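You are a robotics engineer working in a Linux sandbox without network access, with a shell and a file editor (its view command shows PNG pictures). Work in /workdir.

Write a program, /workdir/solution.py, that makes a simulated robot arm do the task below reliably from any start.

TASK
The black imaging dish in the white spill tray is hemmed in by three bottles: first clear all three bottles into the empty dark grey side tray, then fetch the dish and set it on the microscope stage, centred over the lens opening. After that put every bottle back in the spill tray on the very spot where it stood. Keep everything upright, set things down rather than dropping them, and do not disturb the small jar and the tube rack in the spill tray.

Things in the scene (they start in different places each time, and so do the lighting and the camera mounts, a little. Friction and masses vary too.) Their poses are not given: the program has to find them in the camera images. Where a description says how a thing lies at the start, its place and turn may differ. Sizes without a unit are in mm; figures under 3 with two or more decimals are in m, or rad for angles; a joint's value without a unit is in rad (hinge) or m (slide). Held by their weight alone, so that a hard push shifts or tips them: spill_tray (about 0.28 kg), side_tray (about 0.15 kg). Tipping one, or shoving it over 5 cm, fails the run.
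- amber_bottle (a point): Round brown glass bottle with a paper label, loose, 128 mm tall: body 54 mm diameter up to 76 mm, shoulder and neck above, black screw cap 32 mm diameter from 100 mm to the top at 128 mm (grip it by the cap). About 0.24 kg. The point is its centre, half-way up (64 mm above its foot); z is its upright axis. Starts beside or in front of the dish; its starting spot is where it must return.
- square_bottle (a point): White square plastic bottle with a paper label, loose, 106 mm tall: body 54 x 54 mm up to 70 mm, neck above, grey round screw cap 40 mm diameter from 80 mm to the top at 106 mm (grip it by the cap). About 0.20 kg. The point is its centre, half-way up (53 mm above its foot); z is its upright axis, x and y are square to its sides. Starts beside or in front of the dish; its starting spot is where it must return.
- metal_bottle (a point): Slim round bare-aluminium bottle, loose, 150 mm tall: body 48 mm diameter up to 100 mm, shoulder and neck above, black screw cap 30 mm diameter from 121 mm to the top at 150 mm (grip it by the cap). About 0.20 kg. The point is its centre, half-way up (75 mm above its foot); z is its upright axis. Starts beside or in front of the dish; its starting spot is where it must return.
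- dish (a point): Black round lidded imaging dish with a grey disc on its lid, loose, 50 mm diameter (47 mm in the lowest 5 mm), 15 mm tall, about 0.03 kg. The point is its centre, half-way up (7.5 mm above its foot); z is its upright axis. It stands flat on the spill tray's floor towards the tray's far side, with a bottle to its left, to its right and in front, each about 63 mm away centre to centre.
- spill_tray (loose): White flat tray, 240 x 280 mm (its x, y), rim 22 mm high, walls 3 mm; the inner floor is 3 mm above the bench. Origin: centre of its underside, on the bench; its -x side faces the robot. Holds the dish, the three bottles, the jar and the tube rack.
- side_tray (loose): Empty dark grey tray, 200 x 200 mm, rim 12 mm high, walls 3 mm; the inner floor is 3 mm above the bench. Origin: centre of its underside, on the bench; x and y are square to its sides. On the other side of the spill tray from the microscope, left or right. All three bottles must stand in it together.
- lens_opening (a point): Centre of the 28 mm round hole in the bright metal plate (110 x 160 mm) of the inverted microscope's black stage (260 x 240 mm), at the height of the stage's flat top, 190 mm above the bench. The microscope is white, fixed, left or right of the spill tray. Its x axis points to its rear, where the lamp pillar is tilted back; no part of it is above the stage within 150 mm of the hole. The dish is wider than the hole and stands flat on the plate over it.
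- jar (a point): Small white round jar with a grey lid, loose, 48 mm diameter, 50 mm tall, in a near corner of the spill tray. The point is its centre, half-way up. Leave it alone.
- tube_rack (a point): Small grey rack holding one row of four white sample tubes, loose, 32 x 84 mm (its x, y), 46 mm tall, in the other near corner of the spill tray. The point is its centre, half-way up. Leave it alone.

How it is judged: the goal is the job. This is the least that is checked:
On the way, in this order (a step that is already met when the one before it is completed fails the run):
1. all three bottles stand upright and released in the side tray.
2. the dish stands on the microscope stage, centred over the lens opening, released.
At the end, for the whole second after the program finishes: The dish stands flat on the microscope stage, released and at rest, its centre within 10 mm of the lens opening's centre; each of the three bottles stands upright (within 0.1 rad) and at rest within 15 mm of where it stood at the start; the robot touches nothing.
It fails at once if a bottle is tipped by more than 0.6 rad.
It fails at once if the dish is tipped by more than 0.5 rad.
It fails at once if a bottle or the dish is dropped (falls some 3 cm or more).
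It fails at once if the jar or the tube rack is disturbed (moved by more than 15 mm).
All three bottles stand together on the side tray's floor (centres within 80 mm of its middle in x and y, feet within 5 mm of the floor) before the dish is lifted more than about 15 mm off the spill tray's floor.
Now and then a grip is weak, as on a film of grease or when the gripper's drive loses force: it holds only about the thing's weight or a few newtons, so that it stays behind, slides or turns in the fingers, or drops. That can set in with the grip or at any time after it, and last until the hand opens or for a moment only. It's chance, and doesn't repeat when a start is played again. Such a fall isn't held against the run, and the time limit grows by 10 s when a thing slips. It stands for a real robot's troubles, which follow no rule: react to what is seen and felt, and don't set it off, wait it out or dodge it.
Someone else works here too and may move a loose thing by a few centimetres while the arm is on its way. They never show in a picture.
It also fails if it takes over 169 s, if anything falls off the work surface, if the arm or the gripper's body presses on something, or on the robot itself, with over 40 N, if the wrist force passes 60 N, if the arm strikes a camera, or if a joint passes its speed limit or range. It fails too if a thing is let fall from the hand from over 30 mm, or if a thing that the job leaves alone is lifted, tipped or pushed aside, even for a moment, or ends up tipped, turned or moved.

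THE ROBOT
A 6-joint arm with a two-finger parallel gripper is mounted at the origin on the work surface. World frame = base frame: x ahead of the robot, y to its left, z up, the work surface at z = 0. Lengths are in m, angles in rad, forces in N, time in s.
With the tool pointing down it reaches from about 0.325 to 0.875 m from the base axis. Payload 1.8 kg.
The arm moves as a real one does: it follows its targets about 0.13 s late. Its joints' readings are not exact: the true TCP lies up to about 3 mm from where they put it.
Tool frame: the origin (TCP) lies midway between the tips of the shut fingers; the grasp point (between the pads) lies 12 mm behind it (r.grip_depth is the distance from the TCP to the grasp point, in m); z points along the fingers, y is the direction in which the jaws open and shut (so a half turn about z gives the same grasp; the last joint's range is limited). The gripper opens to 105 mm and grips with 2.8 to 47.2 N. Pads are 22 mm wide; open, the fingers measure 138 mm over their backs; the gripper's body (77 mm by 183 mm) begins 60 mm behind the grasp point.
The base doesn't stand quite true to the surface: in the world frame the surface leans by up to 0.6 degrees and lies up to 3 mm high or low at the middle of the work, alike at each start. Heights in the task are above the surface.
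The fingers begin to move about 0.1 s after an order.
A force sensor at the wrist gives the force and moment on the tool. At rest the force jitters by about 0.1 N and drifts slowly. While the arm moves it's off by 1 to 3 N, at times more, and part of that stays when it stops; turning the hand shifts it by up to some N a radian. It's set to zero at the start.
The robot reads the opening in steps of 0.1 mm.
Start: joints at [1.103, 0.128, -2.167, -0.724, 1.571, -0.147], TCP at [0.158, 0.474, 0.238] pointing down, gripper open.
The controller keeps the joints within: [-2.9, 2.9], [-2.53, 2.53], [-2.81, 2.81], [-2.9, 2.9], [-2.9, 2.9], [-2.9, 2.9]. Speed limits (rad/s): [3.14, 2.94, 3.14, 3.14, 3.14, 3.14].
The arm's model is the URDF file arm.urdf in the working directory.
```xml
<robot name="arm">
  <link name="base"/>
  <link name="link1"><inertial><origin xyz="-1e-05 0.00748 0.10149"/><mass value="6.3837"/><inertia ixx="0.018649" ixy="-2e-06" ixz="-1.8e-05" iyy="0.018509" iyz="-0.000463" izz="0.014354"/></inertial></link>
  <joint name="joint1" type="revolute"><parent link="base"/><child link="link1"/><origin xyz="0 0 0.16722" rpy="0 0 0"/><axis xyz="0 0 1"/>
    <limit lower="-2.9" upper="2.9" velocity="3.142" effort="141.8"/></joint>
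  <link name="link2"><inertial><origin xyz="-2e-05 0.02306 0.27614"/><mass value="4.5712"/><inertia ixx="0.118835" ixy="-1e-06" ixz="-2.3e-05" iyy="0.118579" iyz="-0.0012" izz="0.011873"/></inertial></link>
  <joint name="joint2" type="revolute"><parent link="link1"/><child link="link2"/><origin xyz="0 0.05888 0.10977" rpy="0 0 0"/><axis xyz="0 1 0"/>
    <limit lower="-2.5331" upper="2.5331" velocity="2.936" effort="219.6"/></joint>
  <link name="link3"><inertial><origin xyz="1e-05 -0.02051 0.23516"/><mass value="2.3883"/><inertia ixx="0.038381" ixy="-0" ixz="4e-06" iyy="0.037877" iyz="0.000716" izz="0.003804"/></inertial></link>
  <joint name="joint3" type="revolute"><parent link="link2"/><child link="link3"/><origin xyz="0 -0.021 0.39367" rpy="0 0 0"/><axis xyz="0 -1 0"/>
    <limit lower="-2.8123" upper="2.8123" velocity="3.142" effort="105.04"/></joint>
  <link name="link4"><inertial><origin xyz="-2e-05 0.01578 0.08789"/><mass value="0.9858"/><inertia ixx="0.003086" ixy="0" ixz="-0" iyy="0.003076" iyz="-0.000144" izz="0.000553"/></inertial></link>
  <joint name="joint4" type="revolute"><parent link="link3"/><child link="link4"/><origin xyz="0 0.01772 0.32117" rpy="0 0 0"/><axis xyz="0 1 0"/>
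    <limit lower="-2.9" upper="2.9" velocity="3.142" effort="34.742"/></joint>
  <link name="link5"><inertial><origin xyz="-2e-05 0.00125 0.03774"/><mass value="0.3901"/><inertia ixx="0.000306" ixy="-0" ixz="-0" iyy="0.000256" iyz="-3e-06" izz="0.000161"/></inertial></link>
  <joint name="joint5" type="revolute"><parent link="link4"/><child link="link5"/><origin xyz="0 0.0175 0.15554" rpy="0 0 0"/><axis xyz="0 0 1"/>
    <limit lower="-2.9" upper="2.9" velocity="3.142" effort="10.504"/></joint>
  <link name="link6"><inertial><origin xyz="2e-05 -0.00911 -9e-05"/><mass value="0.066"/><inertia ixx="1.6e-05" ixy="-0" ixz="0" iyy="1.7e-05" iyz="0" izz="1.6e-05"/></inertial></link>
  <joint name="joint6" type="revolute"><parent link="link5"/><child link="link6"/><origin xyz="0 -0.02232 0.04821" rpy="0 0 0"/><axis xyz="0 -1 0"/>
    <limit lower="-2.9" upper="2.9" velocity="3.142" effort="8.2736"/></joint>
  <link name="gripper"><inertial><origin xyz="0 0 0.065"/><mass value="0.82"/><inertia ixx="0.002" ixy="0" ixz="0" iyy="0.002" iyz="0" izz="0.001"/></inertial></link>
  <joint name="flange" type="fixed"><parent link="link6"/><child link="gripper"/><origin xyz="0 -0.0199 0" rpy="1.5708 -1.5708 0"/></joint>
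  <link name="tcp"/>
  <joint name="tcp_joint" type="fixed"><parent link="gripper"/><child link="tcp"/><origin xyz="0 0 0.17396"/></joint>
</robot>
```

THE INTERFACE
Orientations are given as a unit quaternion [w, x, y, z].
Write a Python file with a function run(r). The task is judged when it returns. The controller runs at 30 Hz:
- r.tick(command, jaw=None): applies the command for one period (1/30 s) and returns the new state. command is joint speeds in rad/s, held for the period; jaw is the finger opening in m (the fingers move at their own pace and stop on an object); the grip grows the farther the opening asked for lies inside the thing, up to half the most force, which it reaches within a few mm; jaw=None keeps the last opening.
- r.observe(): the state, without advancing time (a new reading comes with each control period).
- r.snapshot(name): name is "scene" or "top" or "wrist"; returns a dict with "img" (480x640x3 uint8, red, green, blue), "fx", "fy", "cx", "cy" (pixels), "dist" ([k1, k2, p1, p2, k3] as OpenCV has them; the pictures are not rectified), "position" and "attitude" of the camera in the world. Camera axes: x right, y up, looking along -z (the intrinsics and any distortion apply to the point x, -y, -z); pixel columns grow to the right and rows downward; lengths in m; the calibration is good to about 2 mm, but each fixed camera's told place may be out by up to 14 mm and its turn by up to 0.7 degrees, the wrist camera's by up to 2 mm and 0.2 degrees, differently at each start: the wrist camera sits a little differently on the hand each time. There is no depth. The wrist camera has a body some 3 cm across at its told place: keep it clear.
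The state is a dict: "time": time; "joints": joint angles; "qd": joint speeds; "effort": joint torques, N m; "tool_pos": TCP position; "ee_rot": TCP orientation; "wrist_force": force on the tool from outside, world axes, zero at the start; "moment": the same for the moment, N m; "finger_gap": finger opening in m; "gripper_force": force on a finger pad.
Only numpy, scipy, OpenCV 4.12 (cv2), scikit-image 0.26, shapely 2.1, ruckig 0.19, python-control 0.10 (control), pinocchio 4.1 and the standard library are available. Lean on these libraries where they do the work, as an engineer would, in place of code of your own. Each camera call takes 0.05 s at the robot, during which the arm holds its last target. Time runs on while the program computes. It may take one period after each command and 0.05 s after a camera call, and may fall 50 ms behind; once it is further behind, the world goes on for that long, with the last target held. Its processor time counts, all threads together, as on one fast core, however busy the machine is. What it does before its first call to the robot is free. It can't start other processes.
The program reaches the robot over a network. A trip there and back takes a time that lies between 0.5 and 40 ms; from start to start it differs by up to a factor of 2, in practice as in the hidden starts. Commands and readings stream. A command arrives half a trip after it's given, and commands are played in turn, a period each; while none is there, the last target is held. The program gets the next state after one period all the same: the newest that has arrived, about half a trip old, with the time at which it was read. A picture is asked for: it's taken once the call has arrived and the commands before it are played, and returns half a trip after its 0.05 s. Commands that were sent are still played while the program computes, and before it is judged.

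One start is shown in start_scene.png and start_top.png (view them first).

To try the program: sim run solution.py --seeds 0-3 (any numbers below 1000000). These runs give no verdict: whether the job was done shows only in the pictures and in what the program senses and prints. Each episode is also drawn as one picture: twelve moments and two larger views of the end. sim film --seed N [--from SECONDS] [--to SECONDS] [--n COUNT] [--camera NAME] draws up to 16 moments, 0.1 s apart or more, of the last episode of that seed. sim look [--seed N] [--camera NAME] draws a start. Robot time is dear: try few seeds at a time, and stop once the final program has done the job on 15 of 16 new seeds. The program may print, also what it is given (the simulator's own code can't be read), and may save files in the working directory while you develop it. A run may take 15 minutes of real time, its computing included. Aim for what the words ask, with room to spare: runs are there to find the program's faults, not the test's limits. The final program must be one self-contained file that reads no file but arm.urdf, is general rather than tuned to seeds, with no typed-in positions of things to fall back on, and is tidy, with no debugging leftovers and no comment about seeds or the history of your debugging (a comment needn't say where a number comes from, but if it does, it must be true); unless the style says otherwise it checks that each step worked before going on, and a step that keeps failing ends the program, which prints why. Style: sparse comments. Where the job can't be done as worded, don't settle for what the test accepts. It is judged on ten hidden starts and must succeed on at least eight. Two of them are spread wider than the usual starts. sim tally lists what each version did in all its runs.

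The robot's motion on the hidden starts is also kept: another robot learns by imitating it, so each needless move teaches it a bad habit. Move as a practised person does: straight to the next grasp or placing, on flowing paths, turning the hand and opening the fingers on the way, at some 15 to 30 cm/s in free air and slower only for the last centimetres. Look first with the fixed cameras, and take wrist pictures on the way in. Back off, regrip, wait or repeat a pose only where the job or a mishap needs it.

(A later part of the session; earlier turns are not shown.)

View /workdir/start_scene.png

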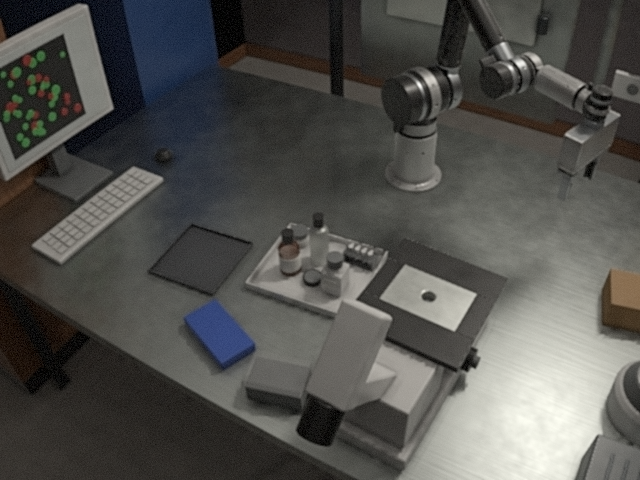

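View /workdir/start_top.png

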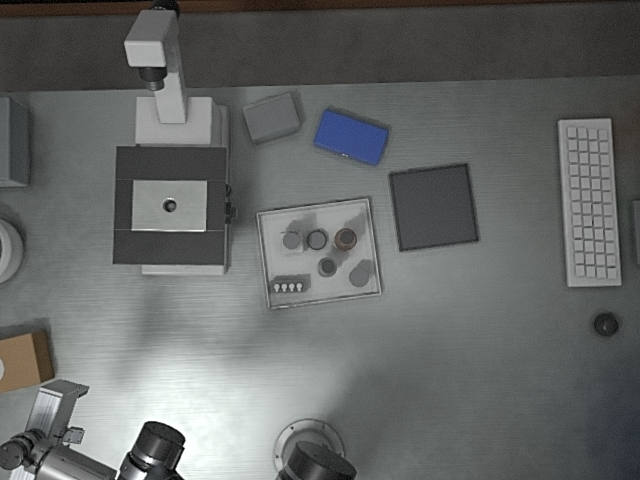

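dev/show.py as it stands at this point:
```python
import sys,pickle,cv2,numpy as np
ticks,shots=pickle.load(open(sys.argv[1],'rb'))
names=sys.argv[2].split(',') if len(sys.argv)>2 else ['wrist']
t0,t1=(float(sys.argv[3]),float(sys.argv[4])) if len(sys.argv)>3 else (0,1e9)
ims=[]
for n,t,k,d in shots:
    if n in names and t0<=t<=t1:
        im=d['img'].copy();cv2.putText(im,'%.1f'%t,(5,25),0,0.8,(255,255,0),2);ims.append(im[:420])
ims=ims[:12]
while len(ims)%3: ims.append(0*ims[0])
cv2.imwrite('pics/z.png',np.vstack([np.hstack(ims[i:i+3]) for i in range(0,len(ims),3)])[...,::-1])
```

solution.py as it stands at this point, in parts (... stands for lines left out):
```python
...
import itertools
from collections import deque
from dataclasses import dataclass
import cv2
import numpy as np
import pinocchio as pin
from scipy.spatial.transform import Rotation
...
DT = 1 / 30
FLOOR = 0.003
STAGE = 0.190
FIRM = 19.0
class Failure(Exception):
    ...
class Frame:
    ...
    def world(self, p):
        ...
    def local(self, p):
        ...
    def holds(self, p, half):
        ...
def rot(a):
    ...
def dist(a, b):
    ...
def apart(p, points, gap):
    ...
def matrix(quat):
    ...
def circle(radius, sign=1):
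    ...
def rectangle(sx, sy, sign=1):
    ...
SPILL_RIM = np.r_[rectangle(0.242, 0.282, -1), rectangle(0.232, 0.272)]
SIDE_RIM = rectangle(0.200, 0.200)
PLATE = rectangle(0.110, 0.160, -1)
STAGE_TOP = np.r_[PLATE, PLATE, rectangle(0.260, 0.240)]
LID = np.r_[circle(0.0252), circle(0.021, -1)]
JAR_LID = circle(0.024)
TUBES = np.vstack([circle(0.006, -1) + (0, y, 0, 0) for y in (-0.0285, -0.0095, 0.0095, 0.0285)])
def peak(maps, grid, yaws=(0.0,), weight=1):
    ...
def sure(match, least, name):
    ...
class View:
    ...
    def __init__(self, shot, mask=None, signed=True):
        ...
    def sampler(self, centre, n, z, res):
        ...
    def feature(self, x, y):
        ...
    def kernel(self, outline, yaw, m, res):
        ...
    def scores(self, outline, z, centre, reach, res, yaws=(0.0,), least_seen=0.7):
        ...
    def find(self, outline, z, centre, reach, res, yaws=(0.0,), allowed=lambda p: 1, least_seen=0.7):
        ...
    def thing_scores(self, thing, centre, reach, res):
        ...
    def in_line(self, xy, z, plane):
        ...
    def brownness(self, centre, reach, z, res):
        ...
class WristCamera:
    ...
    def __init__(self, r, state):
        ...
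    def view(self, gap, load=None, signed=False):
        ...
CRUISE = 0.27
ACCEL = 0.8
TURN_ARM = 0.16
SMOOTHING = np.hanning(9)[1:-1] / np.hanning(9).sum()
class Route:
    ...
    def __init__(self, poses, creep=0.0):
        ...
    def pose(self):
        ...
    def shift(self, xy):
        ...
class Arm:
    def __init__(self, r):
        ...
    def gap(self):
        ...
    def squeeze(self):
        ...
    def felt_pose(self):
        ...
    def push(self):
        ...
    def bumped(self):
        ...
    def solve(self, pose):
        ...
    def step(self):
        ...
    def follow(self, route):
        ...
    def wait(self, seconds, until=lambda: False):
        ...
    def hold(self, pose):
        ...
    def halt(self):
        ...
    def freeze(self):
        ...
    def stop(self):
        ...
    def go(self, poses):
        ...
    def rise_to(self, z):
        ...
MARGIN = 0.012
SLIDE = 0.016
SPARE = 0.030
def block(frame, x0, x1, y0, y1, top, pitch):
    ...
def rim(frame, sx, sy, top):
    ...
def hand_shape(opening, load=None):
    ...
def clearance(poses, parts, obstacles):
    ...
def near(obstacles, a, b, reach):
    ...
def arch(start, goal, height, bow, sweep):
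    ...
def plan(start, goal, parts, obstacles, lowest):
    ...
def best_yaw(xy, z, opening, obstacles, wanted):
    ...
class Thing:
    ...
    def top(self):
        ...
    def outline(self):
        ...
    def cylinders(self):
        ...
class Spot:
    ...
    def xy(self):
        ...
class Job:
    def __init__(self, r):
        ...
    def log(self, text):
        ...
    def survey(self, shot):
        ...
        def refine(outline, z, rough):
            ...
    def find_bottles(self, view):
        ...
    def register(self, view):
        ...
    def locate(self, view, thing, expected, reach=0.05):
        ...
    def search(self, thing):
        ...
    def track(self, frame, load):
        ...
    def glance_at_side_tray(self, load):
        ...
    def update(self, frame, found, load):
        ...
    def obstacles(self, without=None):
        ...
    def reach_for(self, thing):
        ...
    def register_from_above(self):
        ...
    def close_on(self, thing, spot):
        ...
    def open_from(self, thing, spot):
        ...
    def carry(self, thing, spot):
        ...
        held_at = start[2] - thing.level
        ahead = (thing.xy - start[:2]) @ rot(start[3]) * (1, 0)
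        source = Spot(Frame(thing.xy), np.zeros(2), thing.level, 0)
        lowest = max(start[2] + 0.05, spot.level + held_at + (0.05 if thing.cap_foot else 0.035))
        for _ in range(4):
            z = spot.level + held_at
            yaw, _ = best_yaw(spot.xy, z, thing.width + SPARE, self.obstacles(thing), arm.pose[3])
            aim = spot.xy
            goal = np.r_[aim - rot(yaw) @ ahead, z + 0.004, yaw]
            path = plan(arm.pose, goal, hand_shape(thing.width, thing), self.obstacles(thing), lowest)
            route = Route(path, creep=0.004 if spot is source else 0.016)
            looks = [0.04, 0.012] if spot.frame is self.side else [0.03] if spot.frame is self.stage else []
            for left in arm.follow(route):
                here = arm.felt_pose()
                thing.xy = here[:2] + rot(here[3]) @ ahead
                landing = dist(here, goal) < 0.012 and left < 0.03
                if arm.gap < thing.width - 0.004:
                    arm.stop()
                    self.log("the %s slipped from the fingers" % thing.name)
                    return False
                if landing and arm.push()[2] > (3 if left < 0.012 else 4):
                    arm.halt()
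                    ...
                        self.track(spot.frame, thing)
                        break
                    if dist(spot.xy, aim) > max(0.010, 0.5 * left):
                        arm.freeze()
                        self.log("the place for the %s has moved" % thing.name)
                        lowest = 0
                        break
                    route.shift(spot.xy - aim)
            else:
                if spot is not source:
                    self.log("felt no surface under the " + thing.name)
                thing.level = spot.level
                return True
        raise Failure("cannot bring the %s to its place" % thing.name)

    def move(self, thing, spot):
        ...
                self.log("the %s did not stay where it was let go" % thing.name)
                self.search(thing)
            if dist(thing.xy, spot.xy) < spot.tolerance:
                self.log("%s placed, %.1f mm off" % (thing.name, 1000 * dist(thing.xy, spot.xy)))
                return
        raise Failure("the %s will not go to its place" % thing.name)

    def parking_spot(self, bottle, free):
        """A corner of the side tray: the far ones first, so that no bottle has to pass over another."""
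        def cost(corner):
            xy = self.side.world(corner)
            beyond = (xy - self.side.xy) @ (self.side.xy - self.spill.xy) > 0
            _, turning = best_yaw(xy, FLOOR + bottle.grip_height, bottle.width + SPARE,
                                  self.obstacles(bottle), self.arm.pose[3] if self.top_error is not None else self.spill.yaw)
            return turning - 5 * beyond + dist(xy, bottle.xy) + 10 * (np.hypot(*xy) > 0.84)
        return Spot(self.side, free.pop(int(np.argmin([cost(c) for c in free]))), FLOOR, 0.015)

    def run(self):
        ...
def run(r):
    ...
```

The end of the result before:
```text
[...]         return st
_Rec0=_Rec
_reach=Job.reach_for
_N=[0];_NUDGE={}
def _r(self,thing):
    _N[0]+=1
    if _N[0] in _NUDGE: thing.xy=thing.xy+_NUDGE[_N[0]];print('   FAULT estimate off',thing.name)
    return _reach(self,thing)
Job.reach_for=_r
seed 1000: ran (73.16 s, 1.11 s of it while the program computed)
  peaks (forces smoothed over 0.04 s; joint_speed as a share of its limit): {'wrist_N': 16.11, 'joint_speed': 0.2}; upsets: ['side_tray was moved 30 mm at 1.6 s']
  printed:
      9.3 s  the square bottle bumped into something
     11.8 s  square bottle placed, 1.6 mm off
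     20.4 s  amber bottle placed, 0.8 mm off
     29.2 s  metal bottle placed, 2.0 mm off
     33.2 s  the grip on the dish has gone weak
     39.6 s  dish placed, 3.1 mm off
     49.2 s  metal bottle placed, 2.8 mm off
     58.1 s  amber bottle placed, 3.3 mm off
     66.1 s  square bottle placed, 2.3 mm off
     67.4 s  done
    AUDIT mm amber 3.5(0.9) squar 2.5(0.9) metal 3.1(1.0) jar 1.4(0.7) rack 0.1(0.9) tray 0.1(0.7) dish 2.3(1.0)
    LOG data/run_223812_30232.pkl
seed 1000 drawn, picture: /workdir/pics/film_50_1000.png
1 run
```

```bash
cd /workdir && python dev/plot.py data/run_223812_30232.pkl 8.3 12 1; python dev/show.py data/run_223812_30232.pkl wrist 7 12.2
```

View /workdir/pics/z.png

```text
8.383 [0.4697 0.4667 0.1054] [0.4712 0.4682 0.11  ] [-2.6 -2.8 -2.6] 0.0394 23.6
8.417 [0.4695 0.4664 0.1042] [0.4708 0.4679 0.1088] [-2.1 -2.7 -2.4] 0.0394 23.6
8.450 [0.4692 0.466  0.103 ] [0.4706 0.4677 0.108 ] [-2.  -2.6 -2.7] 0.0394 23.6
8.483 [0.4686 0.4652 0.1019] [0.4705 0.4677 0.1076] [-1.8 -2.5 -2.2] 0.0394 23.6
8.517 [0.4678 0.4642 0.1009] [0.4706 0.4677 0.1073] [-1.9 -2.4 -1.9] 0.0394 23.6
8.550 [0.467  0.4631 0.0999] [0.4705 0.4677 0.1069] [-1.2 -2.4 -1.7] 0.0394 23.6
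8.583 [0.4663 0.4621 0.0989] [0.4703 0.4675 0.1061] [-1.4 -3.  -1.7] 0.0394 23.6
8.617 [0.4657 0.4613 0.098 ] [0.4697 0.467  0.105 ] [-1.6 -2.4 -2. ] 0.0394 23.6
8.650 [0.4651 0.4606 0.0972] [0.4688 0.4663 0.1037] [-1.7 -2.5 -1.9] 0.0394 23.6
8.683 [0.4648 0.4601 0.0964] [0.4678 0.4655 0.1023] [-1.8 -1.9 -3. ] 0.0394 23.6
8.717 [0.4645 0.4598 0.0956] [0.4667 0.4646 0.101 ] [-1.7 -2.4 -3.1] 0.0394 23.6
8.750 [0.4644 0.4596 0.0949] [0.4657 0.4639 0.0998] [-2.2 -2.4 -3. ] 0.0394 23.6
8.783 [0.4644 0.4596 0.0942] [0.4649 0.4632 0.0989] [-2.  -2.7 -2.8] 0.0394 23.6
8.817 [0.4644 0.4596 0.0935] [0.4643 0.4627 0.0981] [-2.3 -2.6 -2.4] 0.0394 23.6
8.850 [0.4644 0.4596 0.0929] [0.4639 0.4624 0.0975] [-2.2 -2.8 -2.4] 0.0394 23.6
8.883 [0.4644 0.4596 0.0923] [0.4636 0.4622 0.0968] [-2.2 -3.2 -2.9] 0.0394 23.6
8.917 [0.4644 0.4596 0.0917] [0.4635 0.462  0.0962] [-2.1 -3.2 -2.2] 0.0394 23.6
8.950 [0.4644 0.4596 0.0911] [0.4634 0.462  0.0955] [-1.8 -3.  -2.3] 0.0394 23.6
8.983 [0.4644 0.4596 0.0906] [0.4633 0.462  0.0948] [-1.9 -3.  -2.3] 0.0394 23.6
9.017 [0.4644 0.4596 0.0901] [0.4633 0.4619 0.0941] [-2.3 -3.1 -2.3] 0.0394 23.6
9.050 [0.4644 0.4596 0.0896] [0.4633 0.4619 0.0934] [-1.9 -2.9 -2.3] 0.0394 23.6
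9.083 [0.4644 0.4596 0.0891] [0.4632 0.4619 0.0927] [-2.  -2.5 -2.2] 0.0394 23.6
9.117 [0.4644 0.4596 0.0886] [0.4632 0.4618 0.092 ] [-1.9 -2.9 -2. ] 0.0394 23.6
9.150 [0.4644 0.4596 0.0881] [0.4632 0.4618 0.0914] [-1.8 -2.3 -2.2] 0.0394 23.6
9.183 [0.4644 0.4596 0.0876] [0.4632 0.4618 0.0909] [-1.7 -2.4 -2.3] 0.0394 23.6
9.217 [0.4644 0.4596 0.0871] [0.4632 0.4618 0.0903] [-2.  -2.7 -2.7] 0.0394 23.6
9.250 [0.4644 0.4596 0.0866] [0.4634 0.4619 0.0902] [-3.3 -2.5  2.4] 0.0394 23.6
9.283 [0.4644 0.4596 0.0861] [0.464  0.462  0.0902] [-3.4 -3.   4.6] 0.0394 23.6
9.317 [0.4644 0.4596 0.0856] [0.4644 0.4619 0.0902] [-3.4 -2.4  6.5] 0.0394 23.6
9.350 [0.4644 0.4619 0.0902] [0.4649 0.4619 0.0902] [-4.1 -2.7  8.6] 0.0394 23.6
9.383 [0.4644 0.4619 0.0904] [0.4653 0.4619 0.0901] [-4.3 -3.1 10.7] 0.0394 23.6
9.417 [0.4644 0.4619 0.0907] [0.4655 0.462  0.0901] [-4.8 -2.9 13.6] 0.0394 23.6
9.450 [0.4644 0.4619 0.0914] [0.4655 0.462  0.0901] [-5.1 -3.  13.7] 0.0394 23.6
9.483 [0.4644 0.4619 0.0923] [0.4655 0.462  0.0901] [-5.  -3.1 13.5] 0.0394 23.6
9.517 [0.4644 0.4619 0.0936] [0.4655 0.462  0.0901] [-4.9 -2.9 13.7] 0.0394 23.6
9.550 [0.4644 0.4619 0.0949] [0.4655 0.462  0.0901] [-4.9 -3.  13.7] 0.0394 23.6
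9.583 [0.4644 0.4619 0.0965] [0.4655 0.462  0.0901] [-4.4 -1.7 16.3] 0.0394 23.6
9.617 [0.4644 0.4619 0.0982] [0.4653 0.4619 0.0901] [-2.9 -0.7 15.4] 0.0394 23.6
9.650 [0.4644 0.4619 0.1002] [0.4651 0.4616 0.0902] [-0.6  0.2 10.1] 0.0394 23.6
9.683 [0.4644 0.4619 0.1023] [0.4645 0.4611 0.0902] [-0.3 -0.9  5.4] 0.0394 23.6
9.717 [0.4644 0.4619 0.1048] [0.4637 0.4605 0.0902] [-1.2 -2.2  0.6] 0.0394 23.6
9.750 [0.4644 0.4619 0.1075] [0.4629 0.4598 0.0902] [-1.8 -2.9 -3.1] 0.0394 23.6
9.783 [0.4644 0.462  0.1105] [0.4622 0.4593 0.0908] [-1.7 -2.6 -2.8] 0.0394 23.6
9.817 [0.4645 0.462  0.1138] [0.4616 0.4588 0.0921] [-1.8 -3.4 -2.7] 0.0394 23.6
9.850 [0.4646 0.4621 0.1174] [0.4615 0.4587 0.0943] [-2.9 -3.4 -3.2] 0.0394 23.6
9.883 [0.4649 0.4624 0.1211] [0.4618 0.459  0.0974] [-2.4 -3.9 -2.6] 0.0394 23.6
9.917 [0.4654 0.4628 0.1244] [0.4624 0.4594 0.1014] [-2.  -2.5 -3.1] 0.0394 23.6
10.042 [0.4662 0.4635 0.1267] [0.4652 0.4617 0.1189] [-2.5 -2.9 -1.4] 0.0394 23.6
10.075 [0.4671 0.4643 0.1277] [0.4661 0.4624 0.123 ] [-2.  -3.1 -1.6] 0.0394 23.6
10.108 [0.468  0.4651 0.1272] [0.4668 0.463  0.1259] [-1.7 -2.9 -0.8] 0.0394 23.6
10.142 [0.4687 0.4658 0.1256] [0.4672 0.4632 0.1275] [-1.7 -2.7 -1.8] 0.0394 23.6
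10.175 [0.4692 0.4662 0.1234] [0.4674 0.4634 0.1284] [-2.2 -3.  -2.1] 0.0394 23.6
10.208 [0.4694 0.4664 0.121 ] [0.4678 0.4638 0.1288] [-1.9 -2.4 -2.2] 0.0394 23.6
10.242 [0.4696 0.4666 0.1187] [0.4686 0.4643 0.1297] [-2.2 -2.7 -2.5] 0.0394 23.6
10.275 [0.4697 0.4666 0.1165] [0.4697 0.4652 0.1308] [-2.  -3.2 -0.2] 0.0394 23.6
10.308 [0.4697 0.4667 0.1146] [0.4705 0.4659 0.1309] [-2.3 -2.2 -0.3] 0.0394 23.6
10.342 [0.4697 0.4667 0.1128] [0.4708 0.4661 0.1295] [-1.8 -2.3 -0.5] 0.0394 23.6
10.375 [0.4697 0.4667 0.1111] [0.4706 0.466  0.1268] [-2.4 -2.5 -2.2] 0.0394 23.6
10.408 [0.4697 0.4667 0.1096] [0.4705 0.4659 0.1237] [-2.3 -2.3 -2.4] 0.0394 23.6
10.442 [0.4697 0.4667 0.1081] [0.4707 0.466  0.1207] [-2.  -2.7 -2.2] 0.0394 23.6
10.475 [0.4697 0.4667 0.1068] [0.4709 0.4662 0.1178] [-1.9 -2.6 -2.3] 0.0394 23.6
10.508 [0.4697 0.4667 0.1055] [0.471  0.4663 0.1151] [-2.  -2.5 -2.7] 0.0394 23.6
10.633 [0.4697 0.4667 0.1042] [0.4717 0.4669 0.1085] [-1.9 -3.1 -2.4] 0.0394 23.6
10.667 [0.4697 0.4667 0.1031] [0.4719 0.4669 0.1076] [-1.9 -2.7 -2.7] 0.0394 23.6
10.700 [0.4697 0.4667 0.102 ] [0.472  0.467  0.1071] [-2.3 -3.3 -2.5] 0.0394 23.6
10.733 [0.4697 0.4667 0.1009] [0.4722 0.4672 0.107 ] [-2.1 -3.  -2.2] 0.0394 23.6
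10.767 [0.4697 0.4667 0.0999] [0.4725 0.4674 0.1071] [-2.2 -2.9 -1.8] 0.0394 23.6
10.800 [0.4697 0.4667 0.099 ] [0.4728 0.4677 0.107 ] [-2.1 -2.6 -1.8] 0.0394 23.6
10.833 [0.4697 0.4667 0.0981] [0.4731 0.4679 0.1067] [-2.1 -2.5 -1.6] 0.0394 23.6
10.867 [0.4697 0.4667 0.0972] [0.4733 0.4681 0.106 ] [-1.9 -2.5 -1.4] 0.0394 23.6
10.900 [0.4697 0.4667 0.0964] [0.4733 0.468  0.105 ] [-1.3 -2.3 -1.2] 0.0394 23.6
10.933 [0.4697 0.4667 0.0956] [0.4729 0.4678 0.1035] [-1.8 -2.3 -2. ] 0.0394 23.6
10.967 [0.4697 0.4667 0.0949] [0.4725 0.4675 0.1019] [-1.5 -1.9 -2.4] 0.0394 23.6
11.000 [0.4697 0.4667 0.0942] [0.4721 0.4672 0.1004] [-1.9 -2.3 -1.9] 0.0394 23.6
11.033 [0.4697 0.4667 0.0935] [0.4719 0.4669 0.0991] [-2.4 -2.4 -2.2] 0.0394 23.6
11.067 [0.4697 0.4667 0.0929] [0.4717 0.4668 0.0979] [-2.2 -3.1 -2.3] 0.0394 23.6
11.100 [0.4697 0.4667 0.0923] [0.4715 0.4667 0.0969] [-2.2 -2.9 -2.5] 0.0394 23.6
11.133 [0.4697 0.4667 0.0917] [0.4714 0.4666 0.096 ] [-2.4 -2.5 -2.6] 0.0394 23.6
11.167 [0.4697 0.4667 0.0912] [0.4714 0.4666 0.0953] [-2.2 -2.6 -2.6] 0.0394 23.6
11.200 [0.4697 0.4667 0.0907] [0.4714 0.4666 0.0946] [-2.2 -2.7 -2.6] 0.0394 23.6
11.233 [0.4697 0.4667 0.0902] [0.4713 0.4665 0.094 ] [-2.1 -2.3 -2.6] 0.0394 23.6
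11.267 [0.4697 0.4667 0.0897] [0.4713 0.4665 0.0934] [-1.7 -2.3 -2.4] 0.0394 23.6
11.300 [0.4697 0.4667 0.0892] [0.4713 0.4665 0.0929] [-1.9 -2.2 -2.1] 0.0394 23.6
11.333 [0.4697 0.4667 0.0887] [0.4713 0.4665 0.0923] [-2.  -2.1 -2.2] 0.0394 23.6
11.367 [0.4697 0.4667 0.0882] [0.4713 0.4665 0.0918] [-1.8 -2.1 -2.4] 0.0394 23.6
11.400 [0.4697 0.4667 0.0877] [0.4713 0.4665 0.0913] [-2.2 -2.4 -2.3] 0.0394 23.6
11.433 [0.4697 0.4667 0.0872] [0.4712 0.4665 0.0908] [-1.7 -2.7 -2.3] 0.0394 23.6
11.467 [0.4697 0.4667 0.0867] [0.471  0.4667 0.0903] [-2.1 -2.3 -2.5] 0.0394 23.6
11.500 [0.4697 0.4667 0.0862] [0.4711 0.4671 0.0902] [-2.3 -4.   3.8] 0.0394 23.6
11.533 [0.471  0.4671 0.0902] [0.4712 0.4674 0.0901] [-2.7 -4.7  6.2] 0.0394 23.6
11.567 [0.471  0.4671 0.0902] [0.4713 0.4677 0.0901] [-3.4 -4.8  8.6] 0.0394 23.6
11.600 [0.471  0.4671 0.0902] [0.4714 0.4679 0.0901] [-3.3 -5.2 11.2] 0.0394 23.6
11.633 [0.471  0.4671 0.0902] [0.4714 0.4679 0.0901] [-3.5 -5.3 11.3] 0.0394 23.6
11.758 [0.471  0.4671 0.0902] [0.471  0.4677 0.0895] [-2.1 -2.7 -0.6] 0.0542 0.0
11.792 [0.471  0.4671 0.0902] [0.4707 0.4675 0.0892] [-2.1 -2.5  0.2] 0.0601 0.0
11.825 [0.471  0.4671 0.0902] [0.4704 0.4672 0.0888] [-2.3 -2.4  0.1] 0.0651 0.0
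11.958 [0.471  0.4671 0.0902] [0.4698 0.4667 0.088 ] [-2.4 -2.7  0. ] 0.0697 0.0
11.992 [0.471  0.4671 0.0904] [0.4697 0.4667 0.0879] [-2.4 -2.9  0.3] 0.0698 0.0
```

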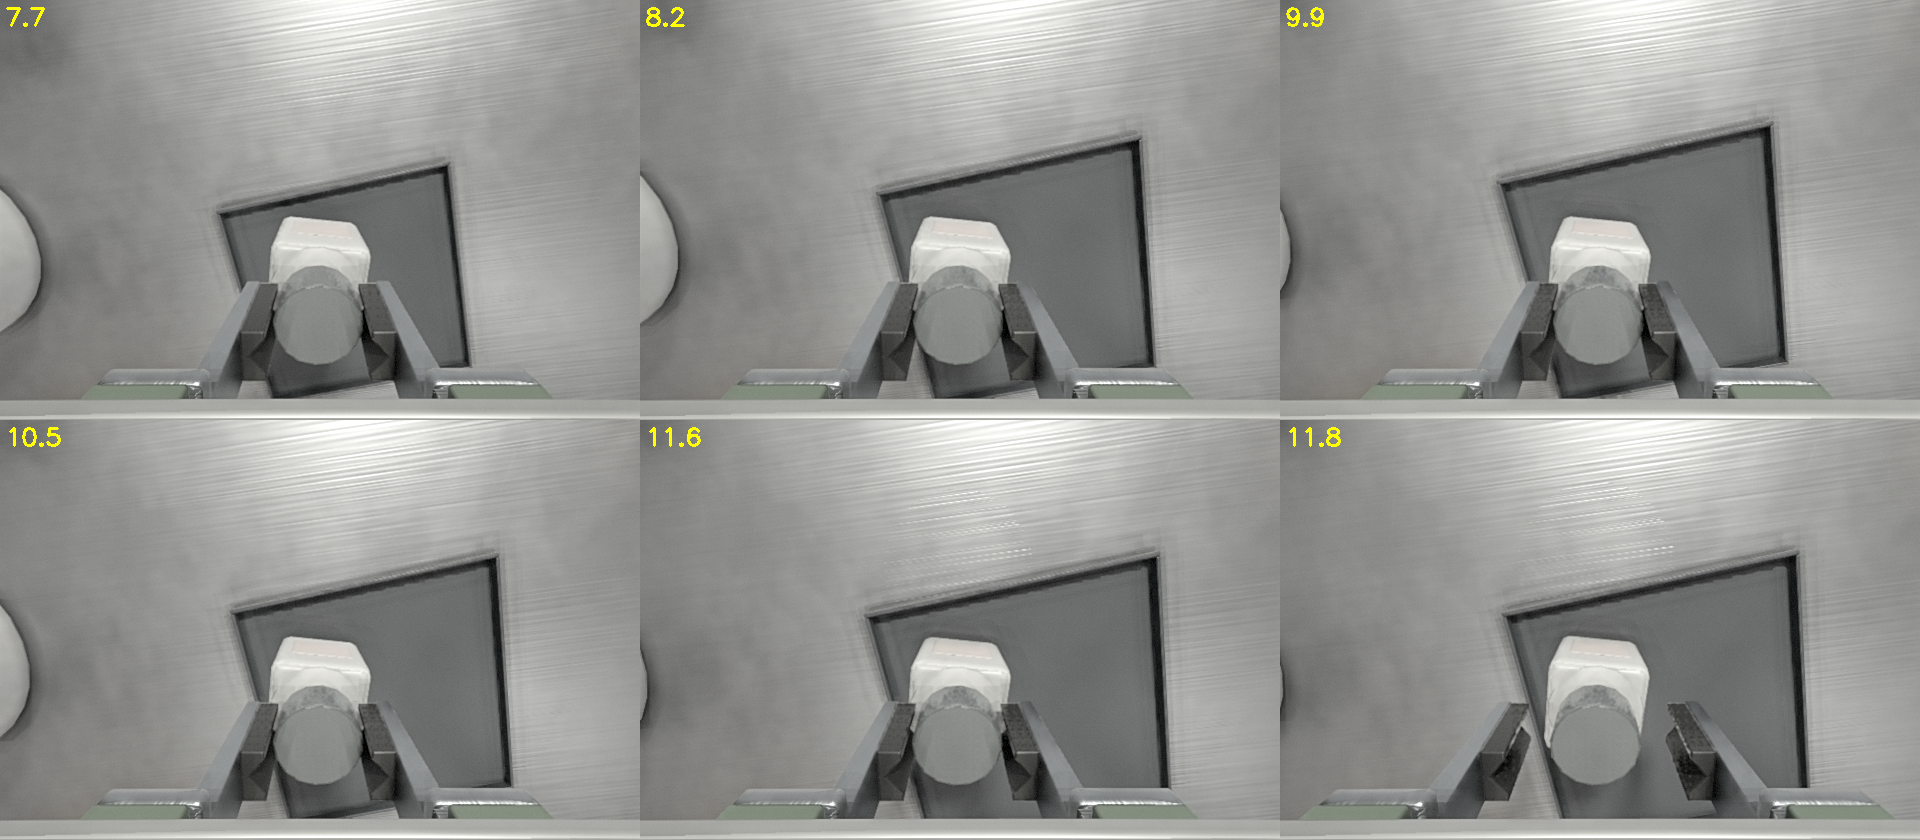

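```bash
cd /workdir && python - <<'E'
s=open('solution.py').read()
a="landing = dist(here, goal) < 0.012 and left < 0.03"
assert a in s
s=s.replace(a,"landing = dist(here, route.poses[-1]) < 0.012 and left < 0.03")
a="""                    route.shift(spot.xy - aim)
"""
assert s.count(a)==1
s=s.replace(a,a+"                    aim = spot.xy\n")
a="""            _, turning = best_yaw(xy, FLOOR + bottle.grip_height, bottle.width + SPARE,
                                  self.obstacles(bottle), self.arm.pose[3] if self.top_error is not None else self.spill.yaw)
"""
assert a in s
s=s.replace(a,"""            _, turning = best_yaw(xy, FLOOR + bottle.grip_height, bottle.width + SPARE, self.obstacles(bottle), yaw)
""")
a="""        def cost(corner):
"""
s=s.replace(a,"""        yaw = self.arm.pose[3] if self.top_error is not None else self.spill.yaw

"""+a)
a="""            return turning - 5 * beyond + dist(xy, bottle.xy) + 10 * (np.hypot(*xy) > 0.84)
"""
s=s.replace(a,a+"\n")
open('solution.py','w').write(s)
E
grep -n -A14 "def parking_spot" solution.py; python dev/plot.py data/run_223812_30232.pkl 30 41
```

View /workdir/pics/p.png

```text
822:    def parking_spot(self, bottle, free):
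823-        """A corner of the side tray: the far ones first, so that no bottle has to pass over another."""
824-        yaw = self.arm.pose[3] if self.top_error is not None else self.spill.yaw
825-
826-        def cost(corner):
827-            xy = self.side.world(corner)
828-            beyond = (xy - self.side.xy) @ (self.side.xy - self.spill.xy) > 0
829-            _, turning = best_yaw(xy, FLOOR + bottle.grip_height, bottle.width + SPARE, self.obstacles(bottle), yaw)
830-            return turning - 5 * beyond + dist(xy, bottle.xy) + 10 * (np.hypot(*xy) > 0.84)
831-
832-        return Spot(self.side, free.pop(int(np.argmin([cost(c) for c in free]))), FLOOR, 0.015)
833-
834-    def run(self):
835-        order = sorted(self.bottles, key=lambda b: dist(b.xy, self.side.xy))
836-        free = [np.array(c) for c in itertools.product((-0.045, 0.045), repeat=2)]
```

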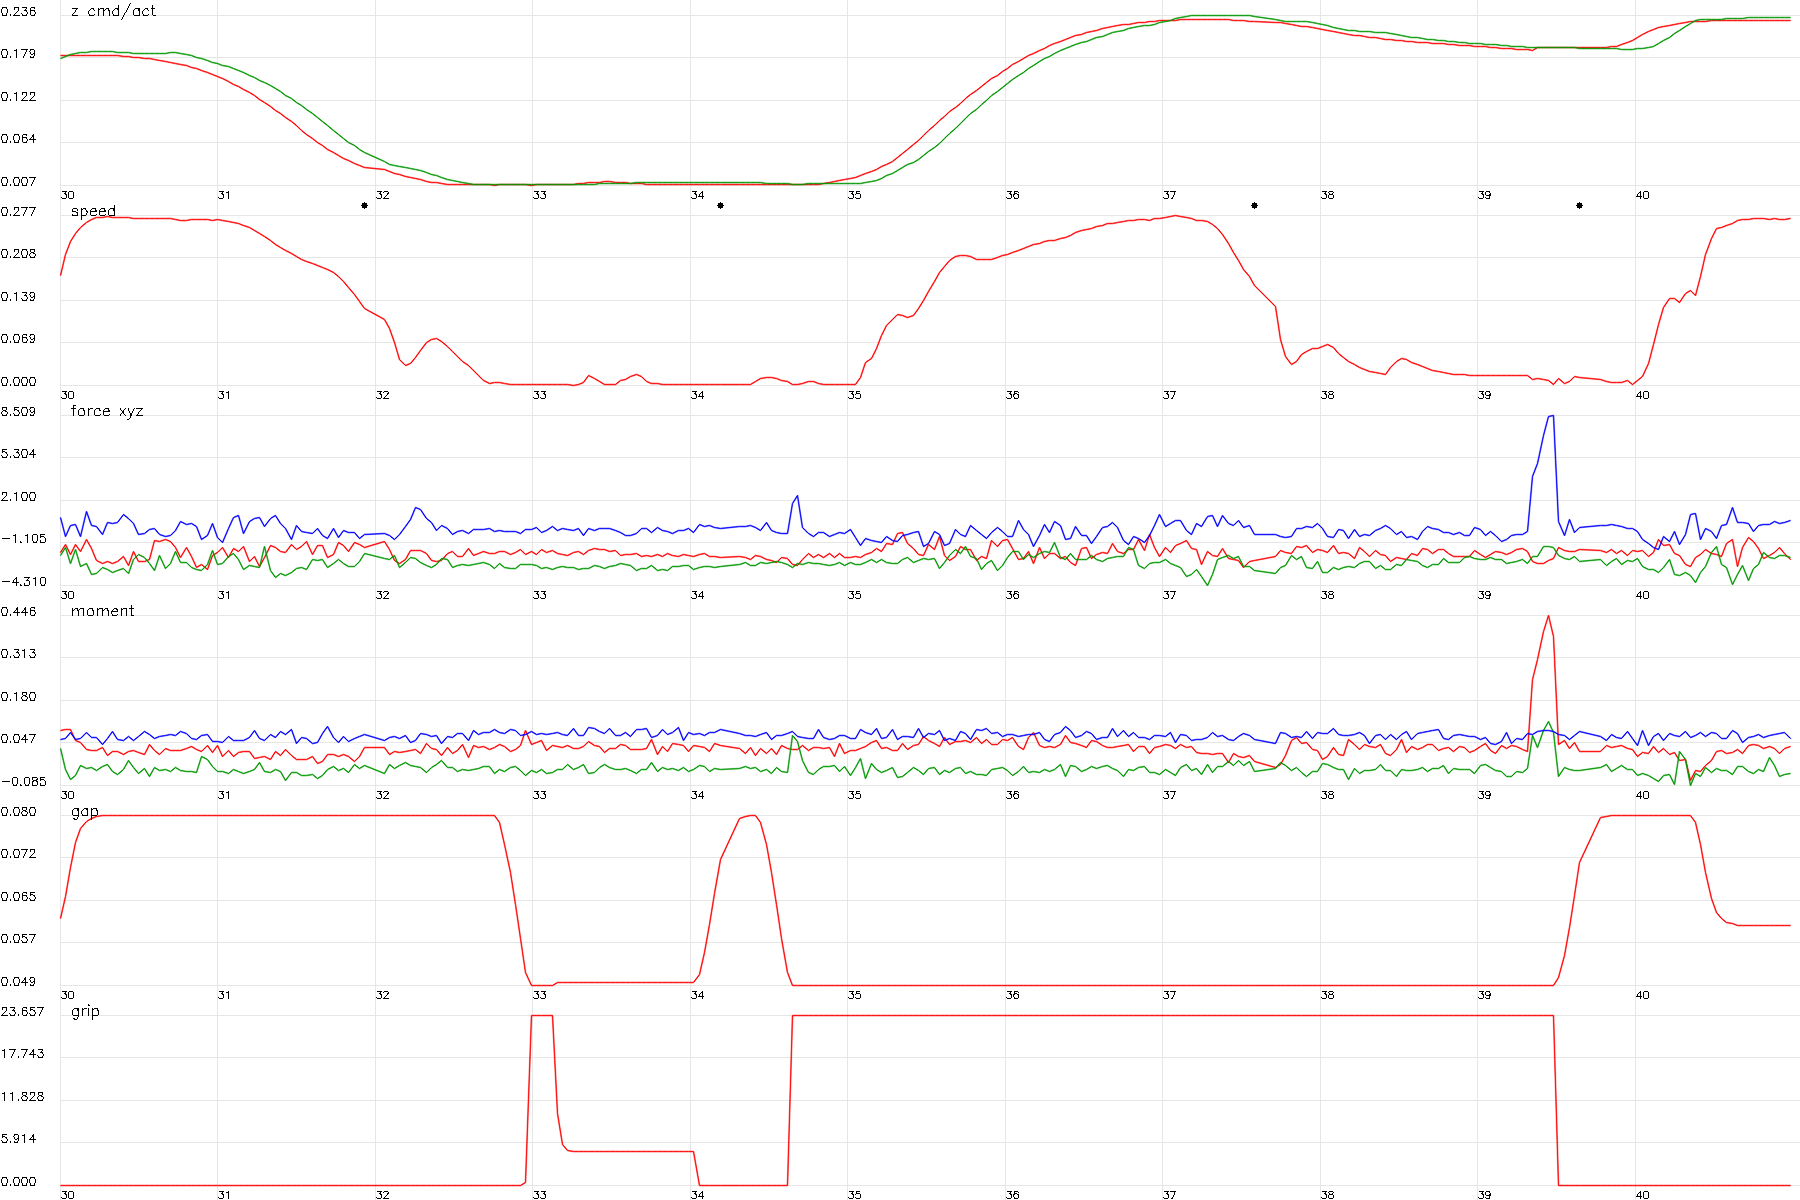

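```bash
cd /workdir && md5sum solution.py && sim run solution.py --seeds 2000-2005 > f1.txt 2>&1; cat f1.txt
```

```text
7ea37c327db84d29c4d56c45391d05f4  solution.py
seed 2000: ran (63.35 s, 0.42 s of it while the program computed)
  peaks (forces smoothed over 0.04 s; joint_speed as a share of its limit): {'wrist_N': 13.86, 'joint_speed': 0.23}; upsets: ['side_tray was moved 18 mm at 1.4 s']
  printed:
      8.9 s  square bottle placed, 2.4 mm off
     17.5 s  amber bottle placed, 1.0 mm off
     26.0 s  metal bottle placed, 1.6 mm off
     34.9 s  dish placed, 1.8 mm off
     44.2 s  metal bottle placed, 3.3 mm off
     52.9 s  amber bottle placed, 3.0 mm off
     60.8 s  square bottle placed, 2.5 mm off
     62.0 s  done
seed 2001: ran (63.84 s, 0.47 s of it while the program computed)
  peaks (forces smoothed over 0.04 s; joint_speed as a share of its limit): {'wrist_N': 12.95, 'joint_speed': 0.23}
  printed:
      9.5 s  amber bottle placed, 1.9 mm off
     18.1 s  square bottle placed, 2.0 mm off
     26.7 s  metal bottle placed, 2.4 mm off
     35.2 s  dish placed, 1.4 mm off
     44.5 s  metal bottle placed, 2.9 mm off
     53.4 s  square bottle placed, 2.9 mm off
     61.3 s  amber bottle placed, 2.7 mm off
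     62.5 s  done
seed 2002: ran (60.23 s, 0.5 s of it while the program computed)
  peaks (forces smoothed over 0.04 s; joint_speed as a share of its limit): {'wrist_N': 14.57, 'joint_speed': 0.26}
  printed:
      9.4 s  metal bottle placed, 2.4 mm off
     17.1 s  square bottle placed, 1.7 mm off
     25.2 s  amber bottle placed, 1.7 mm off
     33.2 s  dish placed, 1.7 mm off
     41.8 s  amber bottle placed, 3.0 mm off
     49.8 s  square bottle placed, 2.5 mm off
     57.6 s  metal bottle placed, 2.0 mm off
     58.9 s  done
seed 2003: ran (59.44 s, 0.52 s of it while the program computed)
  peaks (forces smoothed over 0.04 s; joint_speed as a share of its limit): {'wrist_N': 10.34, 'joint_speed': 0.18}
  printed:
      8.6 s  amber bottle placed, 2.4 mm off
     16.4 s  metal bottle placed, 1.9 mm off
     24.4 s  square bottle placed, 2.4 mm off
     32.6 s  dish placed, 1.7 mm off
     41.4 s  square bottle placed, 2.9 mm off
     49.6 s  metal bottle placed, 3.1 mm off
     56.9 s  amber bottle placed, 2.6 mm off
     58.1 s  done
seed 2004: ran (61.63 s, 0.51 s of it while the program computed)
  peaks (forces smoothed over 0.04 s; joint_speed as a share of its limit): {'wrist_N': 14.75, 'joint_speed': 0.21}; upsets: ['side_tray was moved 35 mm at 2.0 s']
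  printed:
      9.5 s  amber bottle placed, 1.5 mm off
     17.4 s  square bottle placed, 1.6 mm off
     25.6 s  metal bottle placed, 0.8 mm off
     33.9 s  dish placed, 2.0 mm off
     42.9 s  metal bottle placed, 3.1 mm off
     51.2 s  square bottle placed, 3.6 mm off
     59.0 s  amber bottle placed, 3.3 mm off
     60.3 s  done
seed 2005: ran (60.75 s, 0.53 s of it while the program computed)
  peaks (forces smoothed over 0.04 s; joint_speed as a share of its limit): {'wrist_N': 14.69, 'joint_speed': 0.19}; upsets: ['side_tray was moved 27 mm at 6.9 s']
  printed:
      7.1 s  the place for the metal bottle has moved
      9.9 s  metal bottle placed, 1.8 mm off
     17.7 s  amber bottle placed, 2.9 mm off
     25.8 s  square bottle placed, 3.1 mm off
     33.8 s  dish placed, 1.8 mm off
     42.8 s  square bottle placed, 1.7 mm off
     50.9 s  amber bottle placed, 0.6 mm off
     58.2 s  metal bottle placed, 1.1 mm off
     59.4 s  done
seed 2000 drawn, picture: /workdir/pics/film_56_2000.png
seed 2001 drawn, picture: /workdir/pics/film_56_2001.png
seed 2002 drawn, picture: /workdir/pics/film_56_2002.png
seed 2003 drawn, picture: /workdir/pics/film_56_2003.png
seed 2004 drawn, picture: /workdir/pics/film_56_2004.png
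seed 2005 drawn, picture: /workdir/pics/film_56_2005.png
6 run
```

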